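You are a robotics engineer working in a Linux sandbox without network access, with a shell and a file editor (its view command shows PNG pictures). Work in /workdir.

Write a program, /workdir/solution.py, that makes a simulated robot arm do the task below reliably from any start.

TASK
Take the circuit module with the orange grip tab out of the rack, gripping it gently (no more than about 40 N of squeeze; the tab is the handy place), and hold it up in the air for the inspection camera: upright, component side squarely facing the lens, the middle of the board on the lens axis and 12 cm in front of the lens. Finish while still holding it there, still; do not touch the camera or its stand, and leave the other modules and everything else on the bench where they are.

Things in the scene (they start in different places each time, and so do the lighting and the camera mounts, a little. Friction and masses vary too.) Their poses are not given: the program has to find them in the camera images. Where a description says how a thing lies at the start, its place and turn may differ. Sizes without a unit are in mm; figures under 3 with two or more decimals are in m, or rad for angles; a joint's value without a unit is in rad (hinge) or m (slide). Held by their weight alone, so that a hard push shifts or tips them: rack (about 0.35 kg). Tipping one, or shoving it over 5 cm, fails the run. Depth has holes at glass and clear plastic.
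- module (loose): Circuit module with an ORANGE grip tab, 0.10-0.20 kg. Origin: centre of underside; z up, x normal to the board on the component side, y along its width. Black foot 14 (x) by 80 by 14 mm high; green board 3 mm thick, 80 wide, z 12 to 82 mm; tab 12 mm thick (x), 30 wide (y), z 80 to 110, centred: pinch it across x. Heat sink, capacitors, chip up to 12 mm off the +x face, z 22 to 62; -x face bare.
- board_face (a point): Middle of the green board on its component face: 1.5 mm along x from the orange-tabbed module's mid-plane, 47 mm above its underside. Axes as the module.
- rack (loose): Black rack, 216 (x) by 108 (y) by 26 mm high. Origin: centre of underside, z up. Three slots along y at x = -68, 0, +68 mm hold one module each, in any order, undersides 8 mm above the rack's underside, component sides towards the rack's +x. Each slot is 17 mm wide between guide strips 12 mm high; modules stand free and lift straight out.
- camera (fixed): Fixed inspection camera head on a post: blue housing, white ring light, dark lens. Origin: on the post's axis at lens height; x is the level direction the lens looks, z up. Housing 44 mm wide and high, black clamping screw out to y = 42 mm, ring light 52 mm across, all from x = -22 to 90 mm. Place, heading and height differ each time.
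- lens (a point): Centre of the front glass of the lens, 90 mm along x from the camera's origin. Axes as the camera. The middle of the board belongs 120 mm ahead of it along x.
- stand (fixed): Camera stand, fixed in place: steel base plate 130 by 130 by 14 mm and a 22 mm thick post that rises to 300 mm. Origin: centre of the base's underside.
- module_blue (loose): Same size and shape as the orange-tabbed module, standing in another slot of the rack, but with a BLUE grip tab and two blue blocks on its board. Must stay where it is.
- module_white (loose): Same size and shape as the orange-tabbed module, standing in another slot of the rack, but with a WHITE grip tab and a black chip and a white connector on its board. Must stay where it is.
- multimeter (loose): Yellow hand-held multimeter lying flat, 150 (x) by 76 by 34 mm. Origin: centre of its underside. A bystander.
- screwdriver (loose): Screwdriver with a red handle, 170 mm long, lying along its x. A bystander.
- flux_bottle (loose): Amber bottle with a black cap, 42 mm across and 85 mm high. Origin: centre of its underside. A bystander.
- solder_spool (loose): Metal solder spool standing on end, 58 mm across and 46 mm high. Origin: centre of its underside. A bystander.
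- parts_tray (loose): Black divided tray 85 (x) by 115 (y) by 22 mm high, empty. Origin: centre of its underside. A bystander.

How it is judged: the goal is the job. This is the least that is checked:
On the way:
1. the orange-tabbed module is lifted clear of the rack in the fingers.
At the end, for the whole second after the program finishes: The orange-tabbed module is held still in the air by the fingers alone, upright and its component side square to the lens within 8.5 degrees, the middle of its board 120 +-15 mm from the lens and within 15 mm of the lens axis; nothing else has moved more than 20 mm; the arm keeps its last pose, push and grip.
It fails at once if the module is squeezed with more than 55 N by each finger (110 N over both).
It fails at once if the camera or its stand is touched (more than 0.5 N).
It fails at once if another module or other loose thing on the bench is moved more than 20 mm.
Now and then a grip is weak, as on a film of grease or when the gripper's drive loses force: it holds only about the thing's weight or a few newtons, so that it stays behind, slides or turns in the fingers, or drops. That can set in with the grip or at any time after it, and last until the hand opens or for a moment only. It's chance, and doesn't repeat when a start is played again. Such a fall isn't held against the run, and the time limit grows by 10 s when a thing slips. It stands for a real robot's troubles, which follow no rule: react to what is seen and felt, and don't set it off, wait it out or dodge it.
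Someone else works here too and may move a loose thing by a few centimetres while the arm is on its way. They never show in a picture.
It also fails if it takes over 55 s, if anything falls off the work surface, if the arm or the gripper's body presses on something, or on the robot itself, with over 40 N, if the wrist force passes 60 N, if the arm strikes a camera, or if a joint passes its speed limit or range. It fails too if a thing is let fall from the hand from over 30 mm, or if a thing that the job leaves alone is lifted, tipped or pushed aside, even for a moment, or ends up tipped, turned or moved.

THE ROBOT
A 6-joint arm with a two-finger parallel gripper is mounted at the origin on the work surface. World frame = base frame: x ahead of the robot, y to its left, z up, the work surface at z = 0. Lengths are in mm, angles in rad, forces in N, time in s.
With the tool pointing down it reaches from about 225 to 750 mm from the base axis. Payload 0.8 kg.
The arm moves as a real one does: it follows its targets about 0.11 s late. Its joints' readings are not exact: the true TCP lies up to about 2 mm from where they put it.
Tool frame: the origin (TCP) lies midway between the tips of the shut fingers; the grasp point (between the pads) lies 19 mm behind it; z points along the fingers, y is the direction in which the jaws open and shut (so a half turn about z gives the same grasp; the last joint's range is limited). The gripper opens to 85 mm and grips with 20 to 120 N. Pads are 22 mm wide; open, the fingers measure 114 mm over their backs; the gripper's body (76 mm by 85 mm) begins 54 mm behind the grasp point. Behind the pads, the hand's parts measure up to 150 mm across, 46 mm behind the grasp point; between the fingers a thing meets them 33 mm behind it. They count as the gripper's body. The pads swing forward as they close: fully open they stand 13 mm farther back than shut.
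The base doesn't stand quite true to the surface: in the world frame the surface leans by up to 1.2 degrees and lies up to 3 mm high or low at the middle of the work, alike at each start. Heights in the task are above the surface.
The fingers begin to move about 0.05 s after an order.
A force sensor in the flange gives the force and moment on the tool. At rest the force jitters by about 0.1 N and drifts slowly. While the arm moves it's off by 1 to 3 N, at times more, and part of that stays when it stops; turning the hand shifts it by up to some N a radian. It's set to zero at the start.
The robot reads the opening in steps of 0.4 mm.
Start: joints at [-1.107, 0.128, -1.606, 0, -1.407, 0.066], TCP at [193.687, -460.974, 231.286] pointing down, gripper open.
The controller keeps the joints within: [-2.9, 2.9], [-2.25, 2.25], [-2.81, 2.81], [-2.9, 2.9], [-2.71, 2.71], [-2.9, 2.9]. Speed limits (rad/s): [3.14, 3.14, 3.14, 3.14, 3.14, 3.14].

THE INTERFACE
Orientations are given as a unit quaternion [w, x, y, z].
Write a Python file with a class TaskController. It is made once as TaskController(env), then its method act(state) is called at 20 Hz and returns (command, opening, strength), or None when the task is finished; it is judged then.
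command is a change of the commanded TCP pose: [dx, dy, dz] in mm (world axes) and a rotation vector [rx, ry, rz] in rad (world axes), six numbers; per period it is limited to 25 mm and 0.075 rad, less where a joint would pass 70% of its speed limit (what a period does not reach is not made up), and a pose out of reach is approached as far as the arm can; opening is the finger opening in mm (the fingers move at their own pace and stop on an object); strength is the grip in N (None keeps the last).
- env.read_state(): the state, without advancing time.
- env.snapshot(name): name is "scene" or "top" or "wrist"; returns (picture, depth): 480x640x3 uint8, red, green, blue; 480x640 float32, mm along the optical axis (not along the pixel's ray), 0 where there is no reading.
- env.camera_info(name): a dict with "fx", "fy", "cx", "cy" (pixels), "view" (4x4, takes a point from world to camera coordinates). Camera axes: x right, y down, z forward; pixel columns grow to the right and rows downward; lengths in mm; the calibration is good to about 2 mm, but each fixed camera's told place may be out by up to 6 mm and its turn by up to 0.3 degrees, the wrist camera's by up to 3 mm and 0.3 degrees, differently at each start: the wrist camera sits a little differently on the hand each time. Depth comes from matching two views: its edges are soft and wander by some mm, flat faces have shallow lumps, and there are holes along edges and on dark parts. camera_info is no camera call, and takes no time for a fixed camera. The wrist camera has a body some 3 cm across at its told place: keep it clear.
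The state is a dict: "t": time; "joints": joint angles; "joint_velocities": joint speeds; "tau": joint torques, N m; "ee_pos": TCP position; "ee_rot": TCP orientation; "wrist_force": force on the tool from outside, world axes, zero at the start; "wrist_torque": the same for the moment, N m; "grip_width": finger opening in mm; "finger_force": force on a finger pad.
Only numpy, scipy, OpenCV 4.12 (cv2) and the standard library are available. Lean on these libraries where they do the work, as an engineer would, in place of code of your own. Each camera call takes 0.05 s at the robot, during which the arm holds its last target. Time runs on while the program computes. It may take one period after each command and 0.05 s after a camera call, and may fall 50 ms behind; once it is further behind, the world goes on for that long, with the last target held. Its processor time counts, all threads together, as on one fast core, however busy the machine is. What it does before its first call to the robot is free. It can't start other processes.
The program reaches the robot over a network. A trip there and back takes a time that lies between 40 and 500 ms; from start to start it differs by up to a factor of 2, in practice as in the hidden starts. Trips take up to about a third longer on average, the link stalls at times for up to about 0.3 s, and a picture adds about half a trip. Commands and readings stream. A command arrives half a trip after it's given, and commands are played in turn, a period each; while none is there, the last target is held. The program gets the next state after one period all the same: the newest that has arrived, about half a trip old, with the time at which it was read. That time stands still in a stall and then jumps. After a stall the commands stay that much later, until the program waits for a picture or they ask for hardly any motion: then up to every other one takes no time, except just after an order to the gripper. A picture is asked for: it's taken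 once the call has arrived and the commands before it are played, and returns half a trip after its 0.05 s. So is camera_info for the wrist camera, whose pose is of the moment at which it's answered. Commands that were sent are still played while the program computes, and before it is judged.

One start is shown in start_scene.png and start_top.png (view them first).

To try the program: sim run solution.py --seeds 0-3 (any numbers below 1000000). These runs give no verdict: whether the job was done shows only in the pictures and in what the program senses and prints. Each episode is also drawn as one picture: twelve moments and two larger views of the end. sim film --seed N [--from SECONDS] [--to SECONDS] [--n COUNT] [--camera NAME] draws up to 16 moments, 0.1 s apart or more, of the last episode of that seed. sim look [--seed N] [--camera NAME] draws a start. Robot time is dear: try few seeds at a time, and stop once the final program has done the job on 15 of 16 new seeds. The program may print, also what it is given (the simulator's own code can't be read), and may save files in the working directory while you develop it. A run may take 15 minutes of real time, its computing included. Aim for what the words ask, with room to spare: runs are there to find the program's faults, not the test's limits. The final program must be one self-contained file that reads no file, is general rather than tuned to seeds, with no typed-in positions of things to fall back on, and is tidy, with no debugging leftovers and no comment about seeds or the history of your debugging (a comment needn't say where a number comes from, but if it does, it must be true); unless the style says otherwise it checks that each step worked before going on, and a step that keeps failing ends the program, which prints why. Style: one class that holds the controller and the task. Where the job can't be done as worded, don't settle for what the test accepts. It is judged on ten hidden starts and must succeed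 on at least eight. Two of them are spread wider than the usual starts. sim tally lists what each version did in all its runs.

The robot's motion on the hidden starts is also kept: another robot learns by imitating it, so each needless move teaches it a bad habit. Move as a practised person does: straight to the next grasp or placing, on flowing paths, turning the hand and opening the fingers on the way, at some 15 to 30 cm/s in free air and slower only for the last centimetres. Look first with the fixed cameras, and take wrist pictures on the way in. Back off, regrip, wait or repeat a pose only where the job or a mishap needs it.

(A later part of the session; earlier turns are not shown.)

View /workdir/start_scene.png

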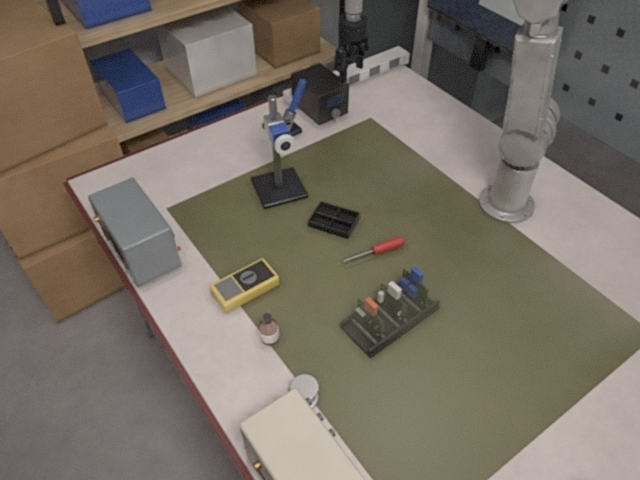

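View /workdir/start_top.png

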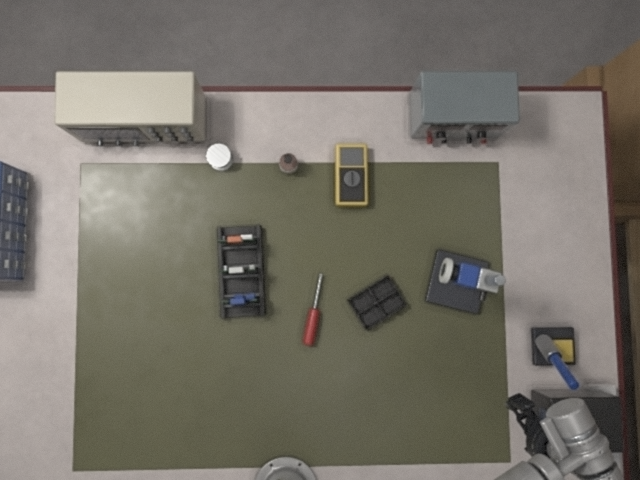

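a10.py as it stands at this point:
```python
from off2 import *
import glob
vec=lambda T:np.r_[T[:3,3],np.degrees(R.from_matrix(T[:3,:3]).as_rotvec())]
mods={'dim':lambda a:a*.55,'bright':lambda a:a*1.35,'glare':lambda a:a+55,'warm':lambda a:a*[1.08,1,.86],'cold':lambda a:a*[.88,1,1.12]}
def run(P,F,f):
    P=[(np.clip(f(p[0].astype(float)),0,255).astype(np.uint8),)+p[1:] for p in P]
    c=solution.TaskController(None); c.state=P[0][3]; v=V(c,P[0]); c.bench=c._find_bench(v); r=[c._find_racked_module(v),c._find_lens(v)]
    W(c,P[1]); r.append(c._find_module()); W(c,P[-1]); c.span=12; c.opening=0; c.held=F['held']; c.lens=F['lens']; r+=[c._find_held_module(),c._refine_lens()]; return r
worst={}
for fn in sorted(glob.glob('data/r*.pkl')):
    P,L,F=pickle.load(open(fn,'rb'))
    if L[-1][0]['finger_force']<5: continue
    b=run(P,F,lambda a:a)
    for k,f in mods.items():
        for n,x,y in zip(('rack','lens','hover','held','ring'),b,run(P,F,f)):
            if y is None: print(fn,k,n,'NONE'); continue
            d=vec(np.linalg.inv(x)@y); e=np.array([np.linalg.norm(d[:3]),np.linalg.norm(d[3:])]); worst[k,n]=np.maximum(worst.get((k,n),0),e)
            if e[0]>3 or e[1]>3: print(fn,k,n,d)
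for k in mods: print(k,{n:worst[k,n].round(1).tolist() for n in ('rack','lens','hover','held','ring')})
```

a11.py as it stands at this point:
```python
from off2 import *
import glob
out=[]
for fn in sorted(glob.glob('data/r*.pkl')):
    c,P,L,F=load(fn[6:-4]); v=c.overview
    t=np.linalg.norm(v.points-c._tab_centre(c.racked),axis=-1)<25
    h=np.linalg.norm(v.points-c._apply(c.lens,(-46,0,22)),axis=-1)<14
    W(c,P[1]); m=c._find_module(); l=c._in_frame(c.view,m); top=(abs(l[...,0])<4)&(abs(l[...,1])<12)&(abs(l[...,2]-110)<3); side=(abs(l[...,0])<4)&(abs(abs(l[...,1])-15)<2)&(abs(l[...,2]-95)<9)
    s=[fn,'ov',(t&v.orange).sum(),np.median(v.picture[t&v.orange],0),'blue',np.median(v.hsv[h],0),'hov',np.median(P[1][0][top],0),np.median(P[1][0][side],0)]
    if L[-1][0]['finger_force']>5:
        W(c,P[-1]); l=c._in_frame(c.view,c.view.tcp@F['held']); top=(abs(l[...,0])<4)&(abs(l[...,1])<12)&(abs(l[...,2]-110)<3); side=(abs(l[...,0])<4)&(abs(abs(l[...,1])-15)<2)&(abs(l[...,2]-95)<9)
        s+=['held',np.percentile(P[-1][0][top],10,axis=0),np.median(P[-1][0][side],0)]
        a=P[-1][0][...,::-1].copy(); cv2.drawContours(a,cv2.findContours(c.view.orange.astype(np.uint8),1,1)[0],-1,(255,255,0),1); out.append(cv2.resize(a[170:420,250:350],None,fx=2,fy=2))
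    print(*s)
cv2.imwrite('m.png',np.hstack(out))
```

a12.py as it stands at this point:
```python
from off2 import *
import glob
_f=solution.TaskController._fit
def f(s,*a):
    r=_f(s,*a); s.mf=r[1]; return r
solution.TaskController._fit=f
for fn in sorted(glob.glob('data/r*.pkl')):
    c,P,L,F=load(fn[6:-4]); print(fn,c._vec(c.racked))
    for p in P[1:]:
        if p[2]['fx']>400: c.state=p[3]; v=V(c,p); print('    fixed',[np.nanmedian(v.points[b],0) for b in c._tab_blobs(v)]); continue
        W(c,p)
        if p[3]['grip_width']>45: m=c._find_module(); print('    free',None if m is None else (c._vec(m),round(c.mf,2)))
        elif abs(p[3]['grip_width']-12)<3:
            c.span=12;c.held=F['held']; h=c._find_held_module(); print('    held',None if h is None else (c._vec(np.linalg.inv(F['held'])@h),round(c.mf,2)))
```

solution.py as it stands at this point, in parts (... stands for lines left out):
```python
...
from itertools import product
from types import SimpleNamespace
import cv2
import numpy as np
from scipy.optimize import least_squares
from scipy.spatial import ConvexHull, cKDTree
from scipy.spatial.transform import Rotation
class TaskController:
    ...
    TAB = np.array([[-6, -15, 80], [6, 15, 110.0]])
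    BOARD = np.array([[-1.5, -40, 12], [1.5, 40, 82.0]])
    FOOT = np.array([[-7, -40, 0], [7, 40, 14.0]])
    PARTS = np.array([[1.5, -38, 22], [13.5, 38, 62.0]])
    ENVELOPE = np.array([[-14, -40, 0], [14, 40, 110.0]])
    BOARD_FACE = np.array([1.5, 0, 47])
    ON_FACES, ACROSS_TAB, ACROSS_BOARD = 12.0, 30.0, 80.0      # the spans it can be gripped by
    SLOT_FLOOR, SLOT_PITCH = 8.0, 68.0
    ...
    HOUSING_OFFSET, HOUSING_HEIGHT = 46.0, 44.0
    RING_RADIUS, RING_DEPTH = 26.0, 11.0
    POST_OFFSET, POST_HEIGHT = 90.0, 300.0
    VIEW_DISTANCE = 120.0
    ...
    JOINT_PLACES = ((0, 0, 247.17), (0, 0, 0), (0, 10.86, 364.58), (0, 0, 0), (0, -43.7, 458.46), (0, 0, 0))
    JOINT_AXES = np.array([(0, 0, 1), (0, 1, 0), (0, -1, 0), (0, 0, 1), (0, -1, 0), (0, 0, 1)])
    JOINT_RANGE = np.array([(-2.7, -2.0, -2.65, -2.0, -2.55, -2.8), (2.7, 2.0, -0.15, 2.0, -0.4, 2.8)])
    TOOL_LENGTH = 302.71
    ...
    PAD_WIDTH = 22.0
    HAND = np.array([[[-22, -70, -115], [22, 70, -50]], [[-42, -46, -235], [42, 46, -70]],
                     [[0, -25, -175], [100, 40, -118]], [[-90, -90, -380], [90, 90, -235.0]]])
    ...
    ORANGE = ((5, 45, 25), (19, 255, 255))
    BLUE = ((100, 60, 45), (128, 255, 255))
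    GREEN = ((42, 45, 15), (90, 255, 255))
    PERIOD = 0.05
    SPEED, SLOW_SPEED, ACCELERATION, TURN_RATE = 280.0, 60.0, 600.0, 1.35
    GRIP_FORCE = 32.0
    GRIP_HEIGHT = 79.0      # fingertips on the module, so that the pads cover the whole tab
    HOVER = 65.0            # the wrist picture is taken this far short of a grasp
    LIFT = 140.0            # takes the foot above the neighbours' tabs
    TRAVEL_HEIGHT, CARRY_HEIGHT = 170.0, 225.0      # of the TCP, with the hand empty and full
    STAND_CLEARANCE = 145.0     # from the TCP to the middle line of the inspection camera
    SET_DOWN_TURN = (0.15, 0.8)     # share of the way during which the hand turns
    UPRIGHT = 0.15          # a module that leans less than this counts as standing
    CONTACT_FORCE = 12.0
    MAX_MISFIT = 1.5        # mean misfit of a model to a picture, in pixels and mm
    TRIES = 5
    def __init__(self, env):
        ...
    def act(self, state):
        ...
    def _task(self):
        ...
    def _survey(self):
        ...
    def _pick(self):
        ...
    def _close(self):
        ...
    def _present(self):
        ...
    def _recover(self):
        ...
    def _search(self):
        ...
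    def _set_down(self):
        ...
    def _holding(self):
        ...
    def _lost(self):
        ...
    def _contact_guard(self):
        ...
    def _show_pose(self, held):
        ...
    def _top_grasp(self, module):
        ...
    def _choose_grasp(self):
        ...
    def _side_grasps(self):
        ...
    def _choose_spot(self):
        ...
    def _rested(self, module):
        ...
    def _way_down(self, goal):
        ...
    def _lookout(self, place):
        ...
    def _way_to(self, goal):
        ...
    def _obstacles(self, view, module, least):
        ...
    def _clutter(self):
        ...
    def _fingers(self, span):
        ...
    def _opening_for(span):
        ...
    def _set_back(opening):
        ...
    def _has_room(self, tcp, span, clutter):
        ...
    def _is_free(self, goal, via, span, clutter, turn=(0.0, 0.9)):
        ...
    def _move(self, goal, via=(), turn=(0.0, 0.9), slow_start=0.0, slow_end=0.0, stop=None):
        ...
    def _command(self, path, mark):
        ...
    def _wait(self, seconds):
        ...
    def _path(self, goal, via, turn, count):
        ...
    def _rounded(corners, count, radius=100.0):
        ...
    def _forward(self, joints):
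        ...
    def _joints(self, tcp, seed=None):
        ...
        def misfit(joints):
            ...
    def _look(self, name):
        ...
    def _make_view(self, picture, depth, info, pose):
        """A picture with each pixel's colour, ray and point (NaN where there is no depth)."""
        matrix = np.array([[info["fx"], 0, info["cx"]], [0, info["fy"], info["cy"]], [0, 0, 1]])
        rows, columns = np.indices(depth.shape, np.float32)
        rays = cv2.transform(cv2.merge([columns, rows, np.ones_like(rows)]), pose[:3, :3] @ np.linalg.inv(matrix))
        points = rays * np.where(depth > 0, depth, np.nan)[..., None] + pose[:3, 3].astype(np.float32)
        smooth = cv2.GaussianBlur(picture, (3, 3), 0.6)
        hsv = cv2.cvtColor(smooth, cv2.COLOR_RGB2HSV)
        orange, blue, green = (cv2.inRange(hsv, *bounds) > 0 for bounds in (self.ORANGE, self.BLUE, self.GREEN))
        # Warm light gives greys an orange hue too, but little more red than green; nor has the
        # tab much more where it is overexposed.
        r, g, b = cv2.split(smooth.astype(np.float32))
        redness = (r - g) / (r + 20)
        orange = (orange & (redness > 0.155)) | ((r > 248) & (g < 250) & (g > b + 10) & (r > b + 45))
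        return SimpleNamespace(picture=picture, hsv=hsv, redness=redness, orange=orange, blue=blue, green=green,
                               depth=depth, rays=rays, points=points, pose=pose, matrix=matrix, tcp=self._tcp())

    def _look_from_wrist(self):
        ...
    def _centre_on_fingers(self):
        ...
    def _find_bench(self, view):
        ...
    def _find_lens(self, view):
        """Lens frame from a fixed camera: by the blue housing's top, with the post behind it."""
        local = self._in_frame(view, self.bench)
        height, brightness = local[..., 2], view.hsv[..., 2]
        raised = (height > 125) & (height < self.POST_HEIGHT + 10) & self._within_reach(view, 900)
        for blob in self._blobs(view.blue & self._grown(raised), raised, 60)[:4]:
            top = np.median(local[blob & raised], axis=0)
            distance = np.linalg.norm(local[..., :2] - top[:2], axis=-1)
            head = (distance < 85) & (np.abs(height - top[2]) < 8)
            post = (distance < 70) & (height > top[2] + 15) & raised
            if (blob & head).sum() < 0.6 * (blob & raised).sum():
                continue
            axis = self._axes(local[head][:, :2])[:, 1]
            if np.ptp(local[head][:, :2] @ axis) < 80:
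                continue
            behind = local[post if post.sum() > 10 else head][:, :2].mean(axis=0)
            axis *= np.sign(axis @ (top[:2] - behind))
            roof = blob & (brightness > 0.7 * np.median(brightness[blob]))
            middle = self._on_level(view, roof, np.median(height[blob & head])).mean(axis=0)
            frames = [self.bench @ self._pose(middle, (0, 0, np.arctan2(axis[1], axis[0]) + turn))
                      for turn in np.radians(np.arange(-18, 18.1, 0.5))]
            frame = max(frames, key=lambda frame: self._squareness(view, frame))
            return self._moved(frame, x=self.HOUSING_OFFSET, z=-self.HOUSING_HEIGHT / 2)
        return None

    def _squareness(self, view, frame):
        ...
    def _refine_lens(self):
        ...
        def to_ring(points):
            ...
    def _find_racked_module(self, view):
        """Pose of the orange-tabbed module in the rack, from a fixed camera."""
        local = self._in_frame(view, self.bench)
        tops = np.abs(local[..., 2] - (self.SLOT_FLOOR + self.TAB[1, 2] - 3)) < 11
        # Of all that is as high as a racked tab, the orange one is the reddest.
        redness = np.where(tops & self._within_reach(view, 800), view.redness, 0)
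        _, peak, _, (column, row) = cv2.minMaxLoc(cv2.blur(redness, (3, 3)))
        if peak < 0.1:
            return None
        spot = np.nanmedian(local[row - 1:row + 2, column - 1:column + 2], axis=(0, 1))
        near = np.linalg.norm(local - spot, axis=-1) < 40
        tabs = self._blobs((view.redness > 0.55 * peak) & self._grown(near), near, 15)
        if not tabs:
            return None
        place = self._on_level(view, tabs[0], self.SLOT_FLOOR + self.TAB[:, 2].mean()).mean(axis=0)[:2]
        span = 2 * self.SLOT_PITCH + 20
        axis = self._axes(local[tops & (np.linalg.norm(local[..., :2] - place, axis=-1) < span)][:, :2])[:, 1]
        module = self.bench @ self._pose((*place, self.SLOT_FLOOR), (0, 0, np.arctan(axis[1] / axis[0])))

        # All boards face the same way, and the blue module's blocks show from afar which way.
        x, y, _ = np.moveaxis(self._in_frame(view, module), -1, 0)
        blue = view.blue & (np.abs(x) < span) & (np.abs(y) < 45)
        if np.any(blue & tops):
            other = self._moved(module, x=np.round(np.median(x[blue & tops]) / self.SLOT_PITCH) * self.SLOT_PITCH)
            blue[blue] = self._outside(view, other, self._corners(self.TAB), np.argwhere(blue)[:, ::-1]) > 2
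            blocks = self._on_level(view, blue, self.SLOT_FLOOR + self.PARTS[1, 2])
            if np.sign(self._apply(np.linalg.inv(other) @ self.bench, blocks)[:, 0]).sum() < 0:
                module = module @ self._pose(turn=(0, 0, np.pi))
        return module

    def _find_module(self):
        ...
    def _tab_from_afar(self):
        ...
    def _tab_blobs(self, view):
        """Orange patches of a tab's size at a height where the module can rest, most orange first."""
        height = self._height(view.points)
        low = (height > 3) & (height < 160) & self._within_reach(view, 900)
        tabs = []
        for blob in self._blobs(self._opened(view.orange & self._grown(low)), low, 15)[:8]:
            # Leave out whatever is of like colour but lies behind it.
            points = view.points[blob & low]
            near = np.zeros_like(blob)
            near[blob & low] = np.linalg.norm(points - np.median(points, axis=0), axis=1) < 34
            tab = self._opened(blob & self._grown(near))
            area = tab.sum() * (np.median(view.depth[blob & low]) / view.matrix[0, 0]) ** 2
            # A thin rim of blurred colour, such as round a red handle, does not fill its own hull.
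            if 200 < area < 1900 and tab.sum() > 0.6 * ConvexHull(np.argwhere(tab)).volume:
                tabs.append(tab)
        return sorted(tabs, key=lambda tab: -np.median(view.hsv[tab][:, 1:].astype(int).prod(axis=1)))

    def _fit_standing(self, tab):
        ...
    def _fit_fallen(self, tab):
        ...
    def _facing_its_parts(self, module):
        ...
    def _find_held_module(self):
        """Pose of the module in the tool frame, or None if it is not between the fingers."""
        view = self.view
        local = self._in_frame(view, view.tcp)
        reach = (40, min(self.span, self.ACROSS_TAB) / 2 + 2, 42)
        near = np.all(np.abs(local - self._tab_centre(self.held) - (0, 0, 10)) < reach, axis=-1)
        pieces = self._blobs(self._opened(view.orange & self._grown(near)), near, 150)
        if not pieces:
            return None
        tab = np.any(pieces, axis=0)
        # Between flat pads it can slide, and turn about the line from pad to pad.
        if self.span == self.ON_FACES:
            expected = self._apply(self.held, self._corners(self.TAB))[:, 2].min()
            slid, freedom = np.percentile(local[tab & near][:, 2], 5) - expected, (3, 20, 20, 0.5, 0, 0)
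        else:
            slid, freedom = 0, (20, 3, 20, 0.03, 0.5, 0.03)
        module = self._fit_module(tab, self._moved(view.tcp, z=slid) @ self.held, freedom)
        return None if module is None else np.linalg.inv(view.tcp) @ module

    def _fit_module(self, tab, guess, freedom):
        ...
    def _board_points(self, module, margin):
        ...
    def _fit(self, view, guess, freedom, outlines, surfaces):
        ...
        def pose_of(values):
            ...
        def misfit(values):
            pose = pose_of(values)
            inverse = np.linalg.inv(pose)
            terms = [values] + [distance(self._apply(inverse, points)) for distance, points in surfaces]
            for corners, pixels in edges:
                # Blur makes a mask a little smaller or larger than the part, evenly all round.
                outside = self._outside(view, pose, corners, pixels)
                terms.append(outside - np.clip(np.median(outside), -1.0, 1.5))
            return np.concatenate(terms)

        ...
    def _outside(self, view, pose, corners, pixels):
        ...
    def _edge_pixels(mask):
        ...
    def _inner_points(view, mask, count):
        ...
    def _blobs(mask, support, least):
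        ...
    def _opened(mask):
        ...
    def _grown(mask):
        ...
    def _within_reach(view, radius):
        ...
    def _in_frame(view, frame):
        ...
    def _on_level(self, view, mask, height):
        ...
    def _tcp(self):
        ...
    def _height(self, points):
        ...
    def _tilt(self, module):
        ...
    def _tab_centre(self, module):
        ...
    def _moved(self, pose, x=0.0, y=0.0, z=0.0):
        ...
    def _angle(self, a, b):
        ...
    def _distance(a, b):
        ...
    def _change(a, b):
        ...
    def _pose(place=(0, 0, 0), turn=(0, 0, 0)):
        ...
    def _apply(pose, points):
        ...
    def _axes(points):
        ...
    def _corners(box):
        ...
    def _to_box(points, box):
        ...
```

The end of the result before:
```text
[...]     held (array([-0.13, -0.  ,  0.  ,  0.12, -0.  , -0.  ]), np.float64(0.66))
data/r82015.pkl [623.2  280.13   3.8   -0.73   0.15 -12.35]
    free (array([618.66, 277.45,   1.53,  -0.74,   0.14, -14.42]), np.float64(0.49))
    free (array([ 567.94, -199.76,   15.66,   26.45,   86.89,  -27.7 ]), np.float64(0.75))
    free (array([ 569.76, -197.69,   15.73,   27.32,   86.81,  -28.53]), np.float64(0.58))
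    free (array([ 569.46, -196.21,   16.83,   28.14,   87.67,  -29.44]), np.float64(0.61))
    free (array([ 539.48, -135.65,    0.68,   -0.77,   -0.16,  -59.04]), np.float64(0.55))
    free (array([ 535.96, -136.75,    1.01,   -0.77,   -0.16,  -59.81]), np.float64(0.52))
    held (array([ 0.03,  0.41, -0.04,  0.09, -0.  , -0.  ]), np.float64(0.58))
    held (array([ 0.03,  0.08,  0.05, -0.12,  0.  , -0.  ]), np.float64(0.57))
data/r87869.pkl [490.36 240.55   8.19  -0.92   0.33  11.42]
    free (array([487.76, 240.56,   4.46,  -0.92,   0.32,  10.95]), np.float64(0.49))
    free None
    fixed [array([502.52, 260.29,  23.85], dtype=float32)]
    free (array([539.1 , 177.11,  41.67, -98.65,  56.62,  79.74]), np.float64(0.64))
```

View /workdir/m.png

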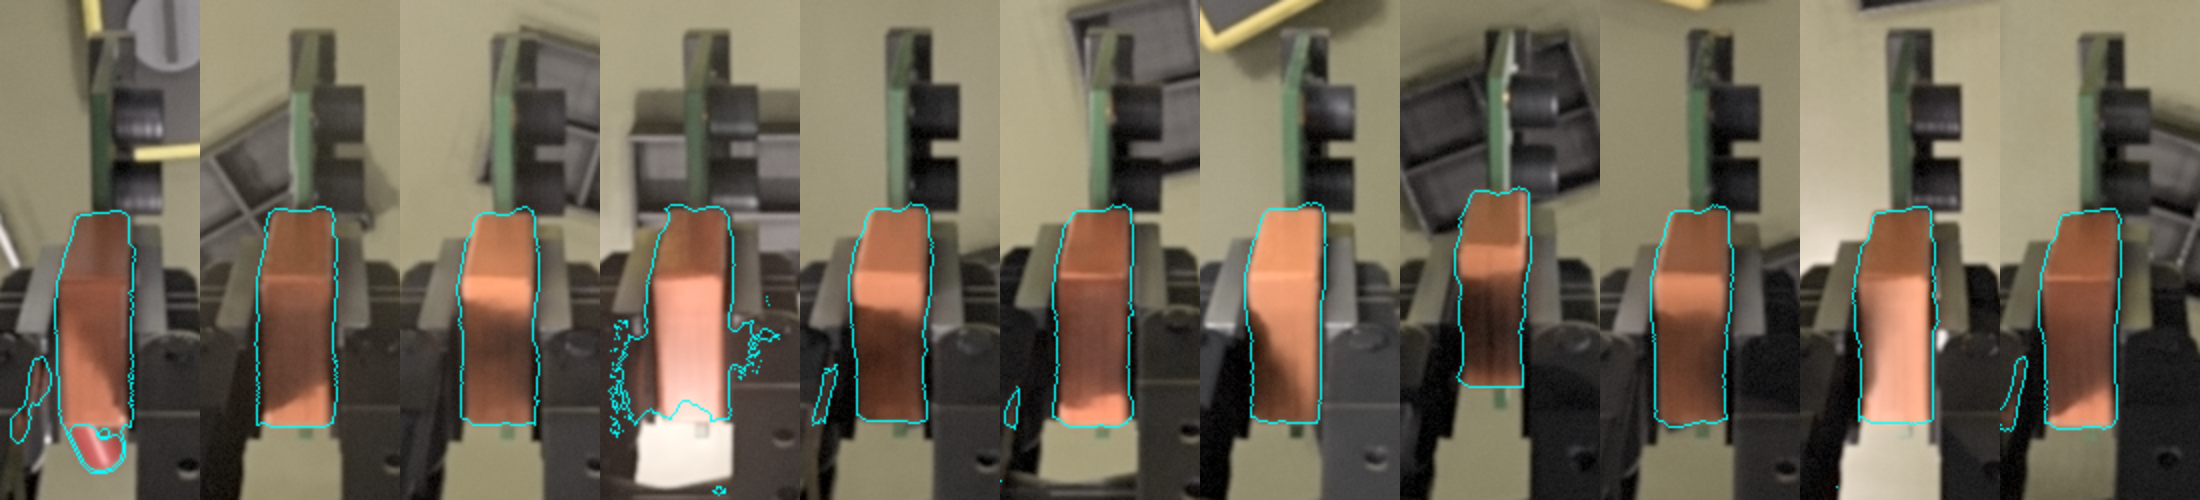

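```bash
cd /workdir; python3 - <<'E'
exec(open('ed.py').read())
rep("""        return SimpleNamespace(picture""","""        # Colour bleeds into dark surroundings: the true edge is where it has fallen by half.
        square = np.ones((7, 7), np.uint8)
        orange &= (cv2.erode(orange.astype(np.uint8), square) > 0) | (r - g >= 0.45 * cv2.dilate(r - g, square))
        return SimpleNamespace(picture""")
rep("""            if 200 < area < 1900 and tab.sum() > 0.6 * ConvexHull(np.argwhere(tab)).volume:
                tabs.append(tab)
        return sorted(tabs, key=lambda tab: -np.median(view.hsv[tab][:, 1:].astype(int).prod(axis=1)))
""","""            if 200 < area < 1900 and tab.sum() > 0.6 * ConvexHull(np.argwhere(tab)).volume:
                tabs.append((np.percentile(view.redness[tab], 85), tab))
        return [tab for redness, tab in sorted(tabs, key=lambda option: -option[0]) if redness > 0.18]
""")
rep("most orange first","reddest first")
rep("            roof = blob & (brightness > 0.7 * np.median(brightness[blob]))\n","            roof = blob & (blueness > 0.6 * np.percentile(blueness[blob], 90))\n")
rep("height, brightness = local[..., 2], view.hsv[..., 2]","height, blueness = local[..., 2], view.picture[..., 2].astype(int) - view.picture[..., 0]")
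rep("""            blue[blue] = self._outside""","""            blue &= view.hsv[..., 1] > 0.65 * np.percentile(view.hsv[blue & tops][:, 1], 80)
            blue[blue] = self._outside""")
rep("-1.0, 1.5)","-1.0, 1.0)")
save()
E
python3 a10.py; python3 a11.py >/dev/null; python3 a12.py | grep -v fixed | sed 's/np.float64//;s/array//'
```

```text
data/r41686.pkl warm hover NONE
data/r45103.pkl bright hover NONE
data/r45103.pkl glare hover NONE
data/r45103.pkl cold hover NONE
data/r50249.pkl bright held [-0.04 16.14  6.84  9.5   0.    0.  ]
data/r50249.pkl warm held NONE
dim {'rack': [0.5, 0.0], 'lens': [0.3, 0.2], 'hover': [0.2, 0.6], 'held': [0.5, 0.3], 'ring': [0.2, 0.2]}
bright {'rack': [0.6, 0.0], 'lens': [0.5, 0.5], 'hover': [0.5, 0.8], 'held': [17.5, 9.5], 'ring': [0.1, 0.2]}
glare {'rack': [0.8, 0.0], 'lens': [0.5, 0.5], 'hover': [0.4, 2.4], 'held': [2.6, 1.7], 'ring': [0.2, 0.2]}
warm {'rack': [0.7, 0.0], 'lens': [2.6, 0.3], 'hover': [0.3, 1.8], 'held': [1.9, 1.1], 'ring': [0.2, 0.2]}
cold {'rack': [1.2, 0.0], 'lens': [1.6, 0.4], 'hover': [0.4, 1.1], 'held': [0.6, 0.5], 'ring': [0.2, 0.2]}
data/r37744.pkl [585.49  61.38   5.1   -1.02   0.17 -18.39]
    free (([592.44,  57.51,   4.64,  -1.02,   0.17, -19.26]), (0.47))
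    free (([591.51,  58.47,   6.24,  -1.02,   0.17, -18.48]), (0.44))
    free (([589.63,  58.57,   5.96,  -1.02,   0.17, -18.7 ]), (0.54))
    free (([591.81,  58.28,   5.89,  -1.02,   0.16, -19.29]), (0.52))
    held (([ 0.42,  0.21,  0.09, -0.  ,  0.  , -0.  ]), (0.55))
    held (([ 0.41, -0.12,  0.04, -0.17,  0.  ,  0.  ]), (0.52))
data/r41686.pkl [410.73 224.03  10.08  -0.93   0.21   9.56]
    free (([404.6 , 220.36,   5.13,  -0.93,   0.23,  11.35]), (0.47))
    free None
    free (([519.05,  11.41,  13.28,  17.58,  88.65, -19.36]), (0.55))
    free (([518.18,  12.36,  13.09,  17.95,  88.43, -19.6 ]), (0.44))
    free (([516.43, -19.58,   0.6 ,  -0.96,  -0.1 , -28.61]), (0.46))
    held (([-0.18,  0.21, -0.09,  0.04, -0.  , -0.  ]), (0.51))
    held (([-0.18,  0.37, -0.06,  0.1 ,  0.  ,  0.  ]), (0.48))
data/r45103.pkl [455.76 186.    11.61  -0.93  -0.03  -8.72]
    free (([453.45, 181.98,   6.94,  -0.93,  -0.04, -10.01]), (0.5))
    held (([ 0.12,  0.55,  0.8 ,  0.14, -0.  ,  0.  ]), (0.61))
    held (([0.09, 0.79, 0.84, 0.12, 0.  , 0.  ]), (0.62))
    held (([ 0.16,  0.85,  0.83,  0.23,  0.  , -0.  ]), (0.59))
    held (([ 0.11,  0.36,  0.91, -0.06,  0.  , -0.  ]), (0.53))
    free (([535.62, -81.31,   3.49,  -0.76,  -0.7 , -90.12]), (0.49))
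    held (([ 0.06, -0.04,  0.01, -0.04, -0.  ,  0.  ]), (0.54))
    held (([ 0.03, -0.17,  0.03, -0.12,  0.  , -0.  ]), (0.55))
data/r50249.pkl [544.77 101.25   8.04  -1.     0.19 -16.47]
    free (([548.52, 100.54,   4.07,  -1.  ,   0.19, -15.96]), (0.42))
    held (([ 0.55, -1.85,  0.13, -0.76,  0.  ,  0.  ]), (0.91))
    held (([ 0.54, -1.47,  0.21, -0.55, -0.  ,  0.  ]), (0.92))
data/r50758.pkl [461.25 213.11  11.84  -1.11   0.33   3.98]
    free (([462.1 , 214.9 ,   5.59,  -1.11,   0.33,   4.12]), (0.65))
    held (([-0.14, -0.18, -0.14, -0.08,  0.  , -0.  ]), (0.47))
    held (([-0.16,  0.11, -0.04,  0.09,  0.  , -0.  ]), (0.47))
data/r53912.pkl [627.13 191.49   4.03  -0.93   0.18  -7.32]
    free (([627.83, 191.53,   2.14,  -0.94,   0.17,  -8.47]), (0.45))
    held (([-0.07, -0.18,  0.01, -0.13, -0.  ,  0.  ]), (0.43))
data/r55947.pkl [615.43 110.2    8.34  -0.97  -0.08 -10.57]
    free (([617.42, 110.  ,   6.02,  -0.97,  -0.08,  -9.66]), (0.66))
    held (([-0.09,  0.13, -0.07,  0.16, -0.  , -0.  ]), (0.47))
    held (([-0.1 , -0.26,  0.02, -0.12,  0.  , -0.  ]), (0.47))
data/r64842.pkl [394.75 341.36  -0.45  -0.75  -0.05 -14.47]
    free (([394.17, 334.64,   4.26,  -0.75,  -0.04, -12.39]), (0.44))
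    free (([393.29, 335.87,   5.46,  -0.75,  -0.04, -12.04]), (0.57))
    held (([-0.33,  0.8 , -0.21,  0.38, -0.  ,  0.  ]), (0.64))
    held (([-0.34,  0.77, -0.22,  0.34, -0.  ,  0.  ]), (0.58))
data/r74646.pkl [598.3  254.85   2.78  -0.89  -0.07 -15.66]
    free (([590.23, 248.16,   3.33,  -0.89,  -0.07, -16.41]), (0.47))
    held (([ 0.01, -0.32, -0.07, -0.17, -0.  , -0.  ]), (0.45))
    held (([ 0.  ,  0.14, -0.06,  0.11,  0.  ,  0.  ]), (0.48))
data/r74733.pkl [562.23 244.57   6.95  -1.18   0.06  -4.67]
    free (([567.09, 244.74,   6.02,  -1.18,   0.07,  -4.51]), (0.54))
    held (([-0.32,  0.17,  0.02,  0.2 ,  0.  ,  0.  ]), (0.47))
    held (([-0.3 , -0.1 ,  0.02,  0.  , -0.  , -0.  ]), (0.47))
data/r82015.pkl [623.2  280.13   3.8   -0.73   0.15 -12.35]
    free (([618.78, 277.37,   1.48,  -0.74,   0.14, -14.2 ]), (0.44))
    free (([ 567.63, -200.22,   15.96,   26.28,   87.05,  -27.44]), (0.69))
    free (([ 569.63, -197.29,   15.83,   27.54,   86.76,  -28.65]), (0.53))
    free (([ 569.09, -196.43,   17.11,   28.26,   87.66,  -28.77]), (0.5))
    free (([ 539.41, -135.46,    0.72,   -0.77,   -0.16,  -59.23]), (0.51))
    free (([ 535.92, -136.74,    1.02,   -0.77,   -0.16,  -59.88]), (0.49))
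    held (([-0.21,  0.14, -0.  ,  0.03, -0.  , -0.  ]), (0.49))
    held (([-0.19, -0.02,  0.1 , -0.09,  0.  , -0.  ]), (0.48))
data/r87869.pkl [490.36 240.55   8.19  -0.92   0.33  11.42]
    free (([487.77, 240.54,   4.55,  -0.92,   0.32,  11.06]), (0.47))
    free None
    free (([540.12, 177.06,  42.05, -99.39,  56.23,  80.21]), (0.55))
```

```bash
cd /workdir; sed -i 's|min(self.span, self.ACROSS_TAB) / 2 + 2, 42)|min(self.span, self.ACROSS_TAB) / 2 + 0.5, 42)|' solution.py; python3 a10.py; wc -l solution.py; awk 'length>120{print FILENAME": "FNR}' solution.py; python3 -m pyflakes solution.py 2>/dev/null; sed -n 1,480p solution.py | head -c 29000
```

```text
data/r41686.pkl warm hover NONE
data/r45103.pkl bright hover NONE
data/r45103.pkl glare hover NONE
data/r45103.pkl cold hover NONE
dim {'rack': [0.5, 0.0], 'lens': [0.3, 0.2], 'hover': [0.2, 0.6], 'held': [0.4, 0.2], 'ring': [0.2, 0.2]}
bright {'rack': [0.6, 0.0], 'lens': [0.5, 0.5], 'hover': [0.5, 0.8], 'held': [0.7, 0.5], 'ring': [0.1, 0.2]}
glare {'rack': [0.8, 0.0], 'lens': [0.5, 0.5], 'hover': [0.4, 2.4], 'held': [2.8, 1.7], 'ring': [0.2, 0.2]}
warm {'rack': [0.7, 0.0], 'lens': [2.6, 0.3], 'hover': [0.3, 1.8], 'held': [1.9, 1.1], 'ring': [0.2, 0.2]}
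cold {'rack': [1.2, 0.0], 'lens': [1.6, 0.4], 'hover': [0.4, 1.1], 'held': [0.7, 0.5], 'ring': [0.2, 0.2]}
961 solution.py
"""Take the orange-tabbed module out of the rack and show it to the inspection camera.

A fixed camera finds the module and the inspection camera. The wrist camera refines the
grasp on the way down, and measures module and lens in one picture on the way in to the lens.
A module that stays behind is gripped again; one that falls over is first stood up.

Lengths are in mm, angles in rad, and poses are 4x4 matrices in the robot's base frame.
"""
from itertools import product
from types import SimpleNamespace

import cv2
import numpy as np
from scipy.optimize import least_squares
from scipy.spatial import ConvexHull, cKDTree
from scipy.spatial.transform import Rotation


class TaskController:
    """The task is one generator, `_task`, that yields a motion command per period."""

    # The module's parts, as boxes (low corner, high corner) in its own frame.
    TAB = np.array([[-6, -15, 80], [6, 15, 110.0]])
    BOARD = np.array([[-1.5, -40, 12], [1.5, 40, 82.0]])
    FOOT = np.array([[-7, -40, 0], [7, 40, 14.0]])
    PARTS = np.array([[1.5, -38, 22], [13.5, 38, 62.0]])
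    ENVELOPE = np.array([[-14, -40, 0], [14, 40, 110.0]])
    BOARD_FACE = np.array([1.5, 0, 47])
    ON_FACES, ACROSS_TAB, ACROSS_BOARD = 12.0, 30.0, 80.0      # the spans it can be gripped by
    SLOT_FLOOR, SLOT_PITCH = 8.0, 68.0

    # The inspection camera; offsets are from the housing's middle and the post's axis to the lens.
    HOUSING_OFFSET, HOUSING_HEIGHT = 46.0, 44.0
    RING_RADIUS, RING_DEPTH = 26.0, 11.0
    POST_OFFSET, POST_HEIGHT = 90.0, 300.0
    VIEW_DISTANCE = 120.0

    # The arm: each joint's place after the one before, its axis, and the range used here.
    JOINT_PLACES = ((0, 0, 247.17), (0, 0, 0), (0, 10.86, 364.58), (0, 0, 0), (0, -43.7, 458.46), (0, 0, 0))
    JOINT_AXES = np.array([(0, 0, 1), (0, 1, 0), (0, -1, 0), (0, 0, 1), (0, -1, 0), (0, 0, 1)])
    JOINT_RANGE = np.array([(-2.7, -2.0, -2.65, -2.0, -2.55, -2.8), (2.7, 2.0, -0.15, 2.0, -0.4, 2.8)])
    TOOL_LENGTH = 302.71

    # The hand behind the fingers, as boxes in the tool frame: linkage, body, wrist camera, wrist.
    PAD_WIDTH = 22.0
    HAND = np.array([[[-22, -70, -115], [22, 70, -50]], [[-42, -46, -235], [42, 46, -70]],
                     [[0, -25, -175], [100, 40, -118]], [[-90, -90, -380], [90, 90, -235.0]]])

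    # Colours as OpenCV HSV ranges.
    ORANGE = ((5, 45, 25), (19, 255, 255))
    BLUE = ((100, 60, 45), (128, 255, 255))
    GREEN = ((42, 45, 15), (90, 255, 255))

    PERIOD = 0.05
    SPEED, SLOW_SPEED, ACCELERATION, TURN_RATE = 280.0, 60.0, 600.0, 1.35
    GRIP_FORCE = 32.0
    GRIP_HEIGHT = 79.0      # fingertips on the module, so that the pads cover the whole tab
    HOVER = 65.0            # the wrist picture is taken this far short of a grasp
    LIFT = 140.0            # takes the foot above the neighbours' tabs
    TRAVEL_HEIGHT, CARRY_HEIGHT = 170.0, 225.0      # of the TCP, with the hand empty and full
    STAND_CLEARANCE = 145.0     # from the TCP to the middle line of the inspection camera
    SET_DOWN_TURN = (0.15, 0.8)     # share of the way during which the hand turns
    UPRIGHT = 0.15          # a module that leans less than this counts as standing
    CONTACT_FORCE = 12.0
    MAX_MISFIT = 1.5        # mean misfit of a model to a picture, in pixels and mm
    TRIES = 5

    def __init__(self, env):
        self.env = env
        self.state = None
        self.target = None      # commanded TCP pose
        self.opening = 85.0
        self.infos = {}         # camera name -> camera_info
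        self.mount = None       # wrist camera in the tool frame
        self.overview = None    # the fixed camera's view of the start
        self.view = None        # the latest view from the wrist
        self.sightings = []     # (wrist view, the module's pose in it)
        self.bench = None       # a frame on the work surface, z along its normal
        self.lens = None        # frame of the inspection camera's lens
        self.racked = None      # the module as the overview shows it
        self.module = None      # the module where it was last seen out of the hand
        self.held = None        # the module in the tool frame
        self.span = None        # which of the spans the fingers are on, or are going for
        self.steps = self._task()

    def act(self, state):
        self.state = state
        try:
            return next(self.steps), self.opening, self.GRIP_FORCE
        except StopIteration:
            return None
        except RuntimeError as reason:
            print(f"Giving up: {reason}.")
            return None

    # ------------------------------------------------------------------ task

    def _task(self):
        self.target = self._tcp()
        self._survey()
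        for attempt in range(self.TRIES):
            if attempt:
                yield from self._recover()
            # Any grip but the one on the tab's faces only serves to put the module down better.
            if (yield from self._pick()) and self.span == self.ON_FACES and (yield from self._present()):
                return
        raise RuntimeError("the module could not be brought to the lens in a firm grip")

    def _survey(self):
        """Find the surface, the module and the inspection camera with the fixed cameras."""
        self.infos["wrist"] = self.env.camera_info("wrist")
        self.mount = np.linalg.inv(self.infos["wrist"]["view"] @ self._tcp())
        for name in ("top", "scene", "top"):
            view = self._look(name)
            self.bench = self._find_bench(view)
            if self.module is None:
                self.overview = view
                self.module = self.racked = self._find_racked_module(view)
            if self.lens is None:
                self.lens = self._find_lens(view)
            if self.module is not None and self.lens is not None:
                return
        raise RuntimeError(f"the {'orange tab' if self.module is None else 'inspection camera'} is not in sight")

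    def _pick(self):
        """Grip the tab, with a look from the wrist on the way in. True if it is held firmly."""
        for _ in range(self.TRIES):
            grasp, self.span = self._choose_grasp()
            hover = self._moved(grasp, z=-self.HOVER)
            self.opening = self._opening_for(self.span)
            just_seen = self.view is not None and self._distance(self.view.tcp, self.target) < 5
            if just_seen and self._distance(hover, self.target) < 22 and self._angle(hover, self.target) < 0.3:
                break
            yield from self._move(hover, self._way_to(hover))
            yield from self._look_from_wrist()
            self._centre_on_fingers()
            seen = self._find_module()
            if seen is None:
                print("The module is not where it was.")
                return False
            shift = self._tab_centre(seen) - self._tab_centre(self.module)
            if self.module is self.racked and np.linalg.norm(shift) < 18:
                # So small a difference is the fixed camera's error, which the lens shares.
                self.lens[:3, 3] += shift
            self.module = seen
        else:
            raise RuntimeError("the module keeps moving")

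        in_line = self._moved(grasp, z=-0.7 * self.HOVER)[:3, 3]
        if (yield from self._move(grasp, [in_line], turn=(0, 0.45), slow_end=20, stop=self._contact_guard())):
            self.held = np.linalg.inv(grasp) @ self.module
            if (yield from self._close()):
                return True
        print("The grip failed.")
        self.opening = self._opening_for(self.span)
        yield from self._wait(0.3)
        yield from self._move(hover)
        return False

    def _close(self):
        """Shut the fingers. True once they press on the tab with most of the force ordered."""
        self.opening = 0.0
        deadline = self.state["t"] + 3.0
        while self.state["t"] < deadline:
            yield np.zeros(6)
            if self._holding() and self.state["finger_force"] > 0.6 * self.GRIP_FORCE:
                return True
            if self.state["grip_width"] < self._opening_for(self.span) - 3:
                deadline = min(deadline, self.state["t"] + 0.7)
        return False

    def _present(self):
        """Carry the module to the lens. True once it is seen to be in place and at rest."""
        goal = self._show_pose(self.held)
        short = self._pose(self.lens[:3, :3] @ (15, 0, 6)) @ goal
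        lifted = self.target[:3, 3] + (0, 0, self.LIFT)
        if not (yield from self._move(short, [lifted], turn=(0.2, 0.95), slow_start=12, stop=self._lost)):
            print("The module slipped from the fingers.")
            return False

        times_seen = slips = 0
        for _ in range(self.TRIES + 1):
            yield from self._look_from_wrist()
            if self._lost():
                print("The module slipped from the fingers.")
                return False
            held, lens = self._find_held_module(), self._refine_lens()
            slipping = False
            if held is not None:
                slid = np.linalg.norm(self._tab_centre(held) - self._tab_centre(self.held))
                slipping = times_seen > 0 and (slid > 1.0 or self._angle(held, self.held) > 0.04)
                self.held, times_seen, slips = held, times_seen + 1, slips + slipping
                gripped_length = -self._apply(held, (0, 0, self.TAB[1, 2]))[2]
                if slips > 1 or gripped_length < 6:
                    print("The module is sliding out of the fingers.")
                    return False
            if lens is not None:
                self.lens = lens
            goal = self._show_pose(self.held)
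            face = self._apply(self.held, self.BOARD_FACE)
            miss = np.linalg.norm(self._apply(goal, face) - self._apply(self._tcp(), face))
            turn = self._angle(goal, self._tcp())
            if miss > 4 or turn > 0.045:
                yield from self._move(goal, slow_end=15)
            elif held is not None and lens is not None and times_seen > 1 and not slipping:
                print(f"Shown to the lens, within {miss:.1f} mm and {np.degrees(turn):.1f} degrees as measured.")
                return True
        raise RuntimeError("the wrist camera does not confirm that the module is at rest in front of the lens")

    def _recover(self):
        """Get the module at rest on the bench or in the rack, with its place known."""
        if self._lost() or not (yield from self._set_down()):
            yield from self._search()

    def _search(self):
        """Find the module after a slip: from the wrist, helped by the fixed cameras."""
        self.opening = self._opening_for(self.span)
        yield from self._wait(0.4)
        for _ in range(self.TRIES):
            yield from self._look_from_wrist()
            seen = self._find_module()
            if seen is None:
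                place = self._tab_from_afar()
                lookout = self._lookout(self._tab_centre(self.racked) if place is None else place)
            else:
                self.module = seen
                lookout = self._lookout(self._tab_centre(seen))
                if self._tilt(seen) < self.UPRIGHT or self._distance(lookout, self.target) < 70:
                    return
            yield from self._move(lookout, self._way_to(lookout))
        raise RuntimeError("the module is nowhere in sight")

    def _set_down(self):
        """Put the held module on a free spot of the bench and let go. True if it got there."""
        spot = self._choose_spot()
        above = self._pose((0, 0, 25)) @ spot @ np.linalg.inv(self.held)
        if not (yield from self._move(above, self._way_down(above), self.SET_DOWN_TURN, slow_start=15,
                                      stop=self._lost)):
            return False
        yield from self._look_from_wrist()
        held = self._find_held_module()
        if self._lost():
            return False
        if held is not None:
            self.held = held
        self.module = self._rested(spot)
        down = self.module @ np.linalg.inv(self.held)
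        yield from self._move(down, [down[:3, 3] + (0, 0, 12)], (0, 0.6), slow_end=25, stop=self._contact_guard())
        yield from self._wait(0.1)
        self.opening = self._opening_for(self.span)
        yield from self._wait(0.3)
        back = self._moved(self.target, z=-40)
        clear = self._pose((0, 0, max(0, self._tab_centre(self.module)[2] + 75 - back[2, 3]))) @ back
        yield from self._move(clear, [back[:3, 3]], slow_start=10)
        return True

    def _holding(self):
        return abs(self.state["grip_width"] - self.span) < 3

    def _lost(self):
        return self.opening > 0 or not self._holding()

    def _contact_guard(self):
        """A test for a push on the tool that was not there when the guard was made."""
        before = self.state["wrist_force"].copy()
        return lambda: np.linalg.norm(self.state["wrist_force"] - before) > self.CONTACT_FORCE

    # -------------------------------------------------------------- planning

    def _show_pose(self, held):
        """TCP pose that puts a module held as `held` in front of the lens."""
        face = self.lens @ self._pose((self.VIEW_DISTANCE, 0, 0), (0, 0, np.pi))
        return face @ self._pose(-self.BOARD_FACE) @ np.linalg.inv(held)

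    def _top_grasp(self, module):
        """Of the two grasps on the tab's faces, the one that leaves the last joint most room."""
        options = []
        for side in (1, -1):
            local = self._pose((0, 0, self.GRIP_HEIGHT), np.pi * np.array([1, side, 0]) / np.sqrt(2))
            joints = [self._joints(module @ local), self._joints(self._show_pose(np.linalg.inv(local)))]
            if all(q is not None for q in joints):
                options.append((max(abs(q[5]) for q in joints), module @ local))
        return min(options, key=lambda option: option[0])[1] if options else None

    def _choose_grasp(self):
        """(TCP pose, span): from above if the module stands, else the best that has room."""
        from_above = self._top_grasp(self.module)
        if from_above is not None and self._tilt(self.module) < self.UPRIGHT:
            return from_above, self.ON_FACES
        board_edge = np.linspace((0, -40, self.BOARD[1, 2] + 2), (0, 40, self.BOARD[1, 2] + 2), 200)
        clutter = np.vstack([self._clutter(), self._apply(self.module, board_edge)])
        for grasp, span in [(from_above, self.ON_FACES), *self._side_grasps()]:
            if grasp is None or grasp[2, 2] > -0.3:
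                continue
            hover = self._moved(grasp, z=-self.HOVER)
            if (all(self._has_room(self._moved(grasp, z=-back), span, clutter) for back in (0, 20, 40))
                    and self._joints(grasp) is not None and self._is_free(hover, self._way_to(hover), span, clutter)):
                return grasp, span
        raise RuntimeError("the hand cannot get at the module")

    def _side_grasps(self):
        """Slanted grasps across the tab or the board, best first, a pad's corner just above the bench.

        The slant is from the module's own z. Near 45 degrees it suits both lying and standing.
        """
        places = [(self.ACROSS_TAB, along, abs(along - 97)) for along in (97, 102, 107, 91)]
        places += [(self.ACROSS_BOARD, along, 150 - along / 2) for along in (66, 40, 12)]
        options = []
        for (span, along, cost), slant, side, flip in product(places, range(30, 121, 15), (1, -1), (0, np.pi)):
            grasp = self.module @ self._pose(turn=(0, np.radians(180 + side * slant), 0))
            grasp = grasp @ self._pose(turn=(0, 0, flip))
            middle = self._apply(self.module, (0, 0, along))
            grasp[:3, 3] = middle - self.bench[:3, 2] * min(8.0, self._height(middle) - 2.5)
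            to_middle = np.sign(grasp[2, 0]) * self.PAD_WIDTH / 2 if abs(grasp[2, 0]) > 0.1 else 0
            grasp = self._moved(grasp, x=to_middle, z=self._set_back(span))
            if span == self.ACROSS_TAB and self._apply(np.linalg.inv(self.module), grasp[:3, 3])[2] > 106:
                continue
            # With the wrist camera on the upper side it is safer and sees the whole board.
            options.append((cost + abs(slant - 50) + 10 * (grasp[2, 0] < 0), grasp, span))
        return [option[1:] for option in sorted(options, key=lambda option: option[0])]

    def _choose_spot(self):
        """Pose for the held module on free bench, reached with little travel and turning.

        Upright if the grip allows; else lying as before, its tab towards the robot for a better grip.
        """
        module = self.target @ self.held
        clutter = self._clutter()
        to_bench = np.linalg.inv(self.bench)
        offsets = np.array(list(product(range(-300, 301, 30), range(-300, 301, 30), [0])))
        places = self._apply(to_bench, module[:3, 3]) * (1, 1, 0) + offsets[np.argsort(np.hypot(*offsets.T[:2]))]
        gaps = cKDTree(self._apply(to_bench, clutter)[:, :2]).query(places[:, :2], k=[6])[0][:, 0]
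        in_base = self._apply(self.bench, places)
        usable = ((np.abs(np.hypot(*in_base.T[:2]) - 470) < 150)
                  & (self._apply(np.linalg.inv(self.lens), in_base)[:, 0] > self.VIEW_DISTANCE))

        spots = []
        if self.held[2, 2] < -0.2:
            for place in places[usable & (gaps > 65)][:25]:
                turned = [self.bench @ self._pose(place, (0, 0, yaw)) for yaw in np.arange(12) * np.pi / 6]
                spots += sorted(turned, key=lambda spot: -np.sum(spot[:3, :3] * module[:3, :3]))
        if self._tilt(module) > 0.8:
            face = np.sign(module[2, 0])
            lying = self._pose(turn=(0, 0, np.pi * (face < 0))) @ self._pose(turn=(0, -face * np.pi / 2, 0))
            roomy = usable & (gaps > 80)
            for (place, (x, y, _)), yaw in product(zip(places[roomy][:25], in_base[roomy]), (0, 0.7, -0.7)):
                spots.append(self._moved(self.bench @ self._pose(place, (0, 0, np.arctan2(y, x) + yaw)) @ lying, z=-60))

        for spot in map(self._rested, spots):
            down = spot @ np.linalg.inv(self.held)
            if not all(self._has_room(self._moved(down, z=-back), self.span, clutter) for back in (0, 45)):
                continue
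            joints = self._joints(down)
            if joints is None or joints[4] > -0.6:
                continue
            if self._tilt(spot) < self.UPRIGHT:
                again = self._top_grasp(spot)
                if again is None or not self._has_room(again, self.ON_FACES, clutter):
                    continue
            if self._is_free(down, self._way_down(down), self.span, clutter, self.SET_DOWN_TURN):
                return spot
        raise RuntimeError("there is no free spot to put the module on")

    def _rested(self, module):
        """`module` moved up or down until its lowest corner is 1 mm above the bench."""
        corners = np.vstack([self._corners(box) for box in (self.FOOT, self.PARTS, self.TAB)])
        return self._pose((0, 0, 1 - self._height(self._apply(module, corners)).min())) @ module

    def _way_down(self, goal):
        """Way points that lift the held module clear, carry it across and lower it from above."""
        start = self.target[:3, 3]
        if start[2] > self.CARRY_HEIGHT:
            return [np.r_[goal[:2, 3], self.CARRY_HEIGHT]]
        return [np.r_[start[:2], self.CARRY_HEIGHT], np.r_[goal[:2, 3], self.CARRY_HEIGHT]]

    def _lookout(self, place):
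        """Pose from which the wrist camera sees `place`, the hand well in front of the lens."""
        ahead = self._apply(np.linalg.inv(self.lens), place)[0]
        place = place + self.lens[:3, 0] * max(0, self.VIEW_DISTANCE - ahead)
        heading = np.arctan2(place[1], place[0])
        return self._moved(self._pose((*place[:2], 200), (0, 0, heading)) @ self._pose(turn=(np.pi, 0, 0)), x=-40)

    def _way_to(self, goal):
        """Way points that come down onto `goal`, over the rack and round the camera stand."""
        start, end = self.target[:3, 3], goal[:3, 3]
        if np.linalg.norm(end[:2] - start[:2]) < 90:
            return []
        first = [np.r_[start[:2], self.TRAVEL_HEIGHT]] if start[2] < self.TRAVEL_HEIGHT - 25 else []
        last = np.r_[end[:2], max(end[2] + 45, self.TRAVEL_HEIGHT)]
        head = cKDTree(self._apply(self.lens, np.linspace((0, 0, 0), (-self.POST_OFFSET, 0, 0), 7))[:, :2])
        line = np.linspace(first[0] if first else start, last, 60)
        gaps = head.query(line[:, :2])[0]
        needed = min(self.STAND_CLEARANCE, gaps[0] - 5, gaps[-1] - 5)
        if gaps.min() >= needed:
            return [*first, last]
        for radius in np.arange(np.hypot(*line[gaps.argmin(), :2]), 250, -10):
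            bend = line[gaps.argmin()].copy()
            bend[:2] *= radius / np.hypot(*bend[:2])
            if head.query(self._rounded([line[0], bend, last], 60)[:, :2])[0].min() >= needed:
                return [*first, bend, last]
        over = [np.r_[place[:2], self.bench[2, 3] + self.POST_HEIGHT + 50] for place in line[gaps < needed][[0, -1]]]
        return [*first, *over, last]

    def _obstacles(self, view, module, least):
        """Points of a view at least `least` above the bench, but for the hand and the module."""
        # Depth is smeared across steps; the smear matters only in the wrist's close views.
        steps = cv2.morphologyEx(view.depth, cv2.MORPH_GRADIENT, np.ones((3, 3), np.uint8))
        points = view.points[::2, ::2][((steps < 15) | (view.depth > 800))[::2, ::2]]
        points = points[np.hypot(*points.T[:2]) < 1000]
        height = self._height(points)
        height -= np.median(height[np.abs(height) < 15])
        points = points[(height > least) & (height < self.POST_HEIGHT + 10)]
        points = points[np.unique(np.round(points / 3) @ (1e6, 1e3, 1), return_index=True)[1]]
        in_tool = self._apply(np.linalg.inv(view.tcp), points)
        keep = [self._to_box(in_tool, box) > 14 for box in (*self._fingers(self.ACROSS_BOARD), *self.HAND,
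                                                            *self._fingers(self.ACROSS_TAB))]
        keep.append(self._to_box(self._apply(np.linalg.inv(module), points), self.ENVELOPE) > least + 1)
        return points[np.all(keep, axis=0)]

    def _clutter(self):
        """Points of all that stands on the bench; near the module, only from the finer wrist views."""
        far = self._obstacles(self.overview, self.racked, 9)
        far = far[np.linalg.norm(far - self._tab_centre(self.module), axis=1) > 70]
        near = [self._obstacles(view, module, 5) for view, module in self.sightings[-4:]]
        stand = np.mgrid[-self.POST_OFFSET - 30:15:10, -40:50:10, -200:130:10].reshape(3, -1).T
        stand = stand[(stand[:, 0] < -self.POST_OFFSET + 30) | (np.abs(stand[:, 2]) < 45)]
        return np.vstack([far, *near, self._apply(self.lens, stand)])

    def _fingers(self, span):
        """Boxes in the tool frame that the fingers sweep when they shut on `span`."""
        inner, outer = span / 2 + 2, self._opening_for(span) / 2 + 15
        side, tip = self.PAD_WIDTH / 2, -self._set_back(span)
        return np.array([[[-side, inner, -55], [side, outer, tip]], [[-side, -outer, -55], [side, -inner, tip]]])

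    @staticmethod
    def _opening_for(span):
        return np.clip(span + 20, 50, 85)

    @staticmethod
    def _set_back(opening):
        """How far the fingertips stand behind the TCP."""
        return 13 * (opening / 85) ** 3

    def _has_room(self, tcp, span, clutter):
        """Whether the hand at `tcp` stays clear of the bench and of `clutter`."""
        fingers = self._fingers(span)
        for boxes, least in ((self.HAND, 18), (fingers, -1)):
            if min(self._height(self._apply(tcp, self._corners(box))).min() for box in boxes) < least:
                return False
        local = self._apply(np.linalg.inv(tcp), clutter)
        local = local[(local[:, 2] < 0) & (np.abs(local[:, 1]) < 90)]
        return sum(np.all((local > low) & (local < high), axis=1).sum() for low, high in (*fingers, *self.HAND)) < 4

    def _is_free(self, goal, via, span, clutter, turn=(0.0, 0.9)):
        """Whether the arm can follow a path to `goal`, the hand clear of `clutter`."""
        if self._joints(goal) is None:
            return False
        path = self._path(goal, via, turn, 13)[2:]
        return (all(self._has_room(pose, span, clutter) for pose in path)
                and all(self._joints(pose) is not None for pose in path[::2]))

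    # ---------------------------------------------------------------- motion

    def _move(self, goal, via=(), turn=(0.0, 0.9), slow_start=0.0, slow_end=0.0, stop=None):
        """Move smoothly to `goal`. Brakes and returns False if `stop()` comes true on the way."""
        path = self._path(goal, via, turn, 120)
        places, turns = path[:, :3, 3], Rotation.from_matrix(path[:, :3, :3])

        # The fastest timing within the limits, with turning counted as travel.
        step = np.maximum(np.linalg.norm(np.diff(places, axis=0), axis=1),
                          (turns[1:] * turns[:-1].inv()).magnitude() * self.SPEED / self.TURN_RATE) + 1e-6
        along = np.r_[0, np.cumsum(step)]
        limit = np.where((along < slow_start) | (along > along[-1] - slow_end), self.SLOW_SPEED, self.SPEED)
        limit[[0, -1]] = 0
        speed = np.sqrt(np.min(limit ** 2 + 2 * self.ACCELERATION * np.abs(along[:, None] - along), axis=1))
        times = np.r_[0, np.cumsum(2 * step / (speed[1:] + speed[:-1]))]
        marks = np.interp(np.arange(0, times[-1] + 3 * self.PERIOD, self.PERIOD), times, np.arange(len(path)))
        marks = np.convolve(np.r_[0, marks], np.ones(3) / 3, "valid")

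        for i, mark in enumerate(marks):
```

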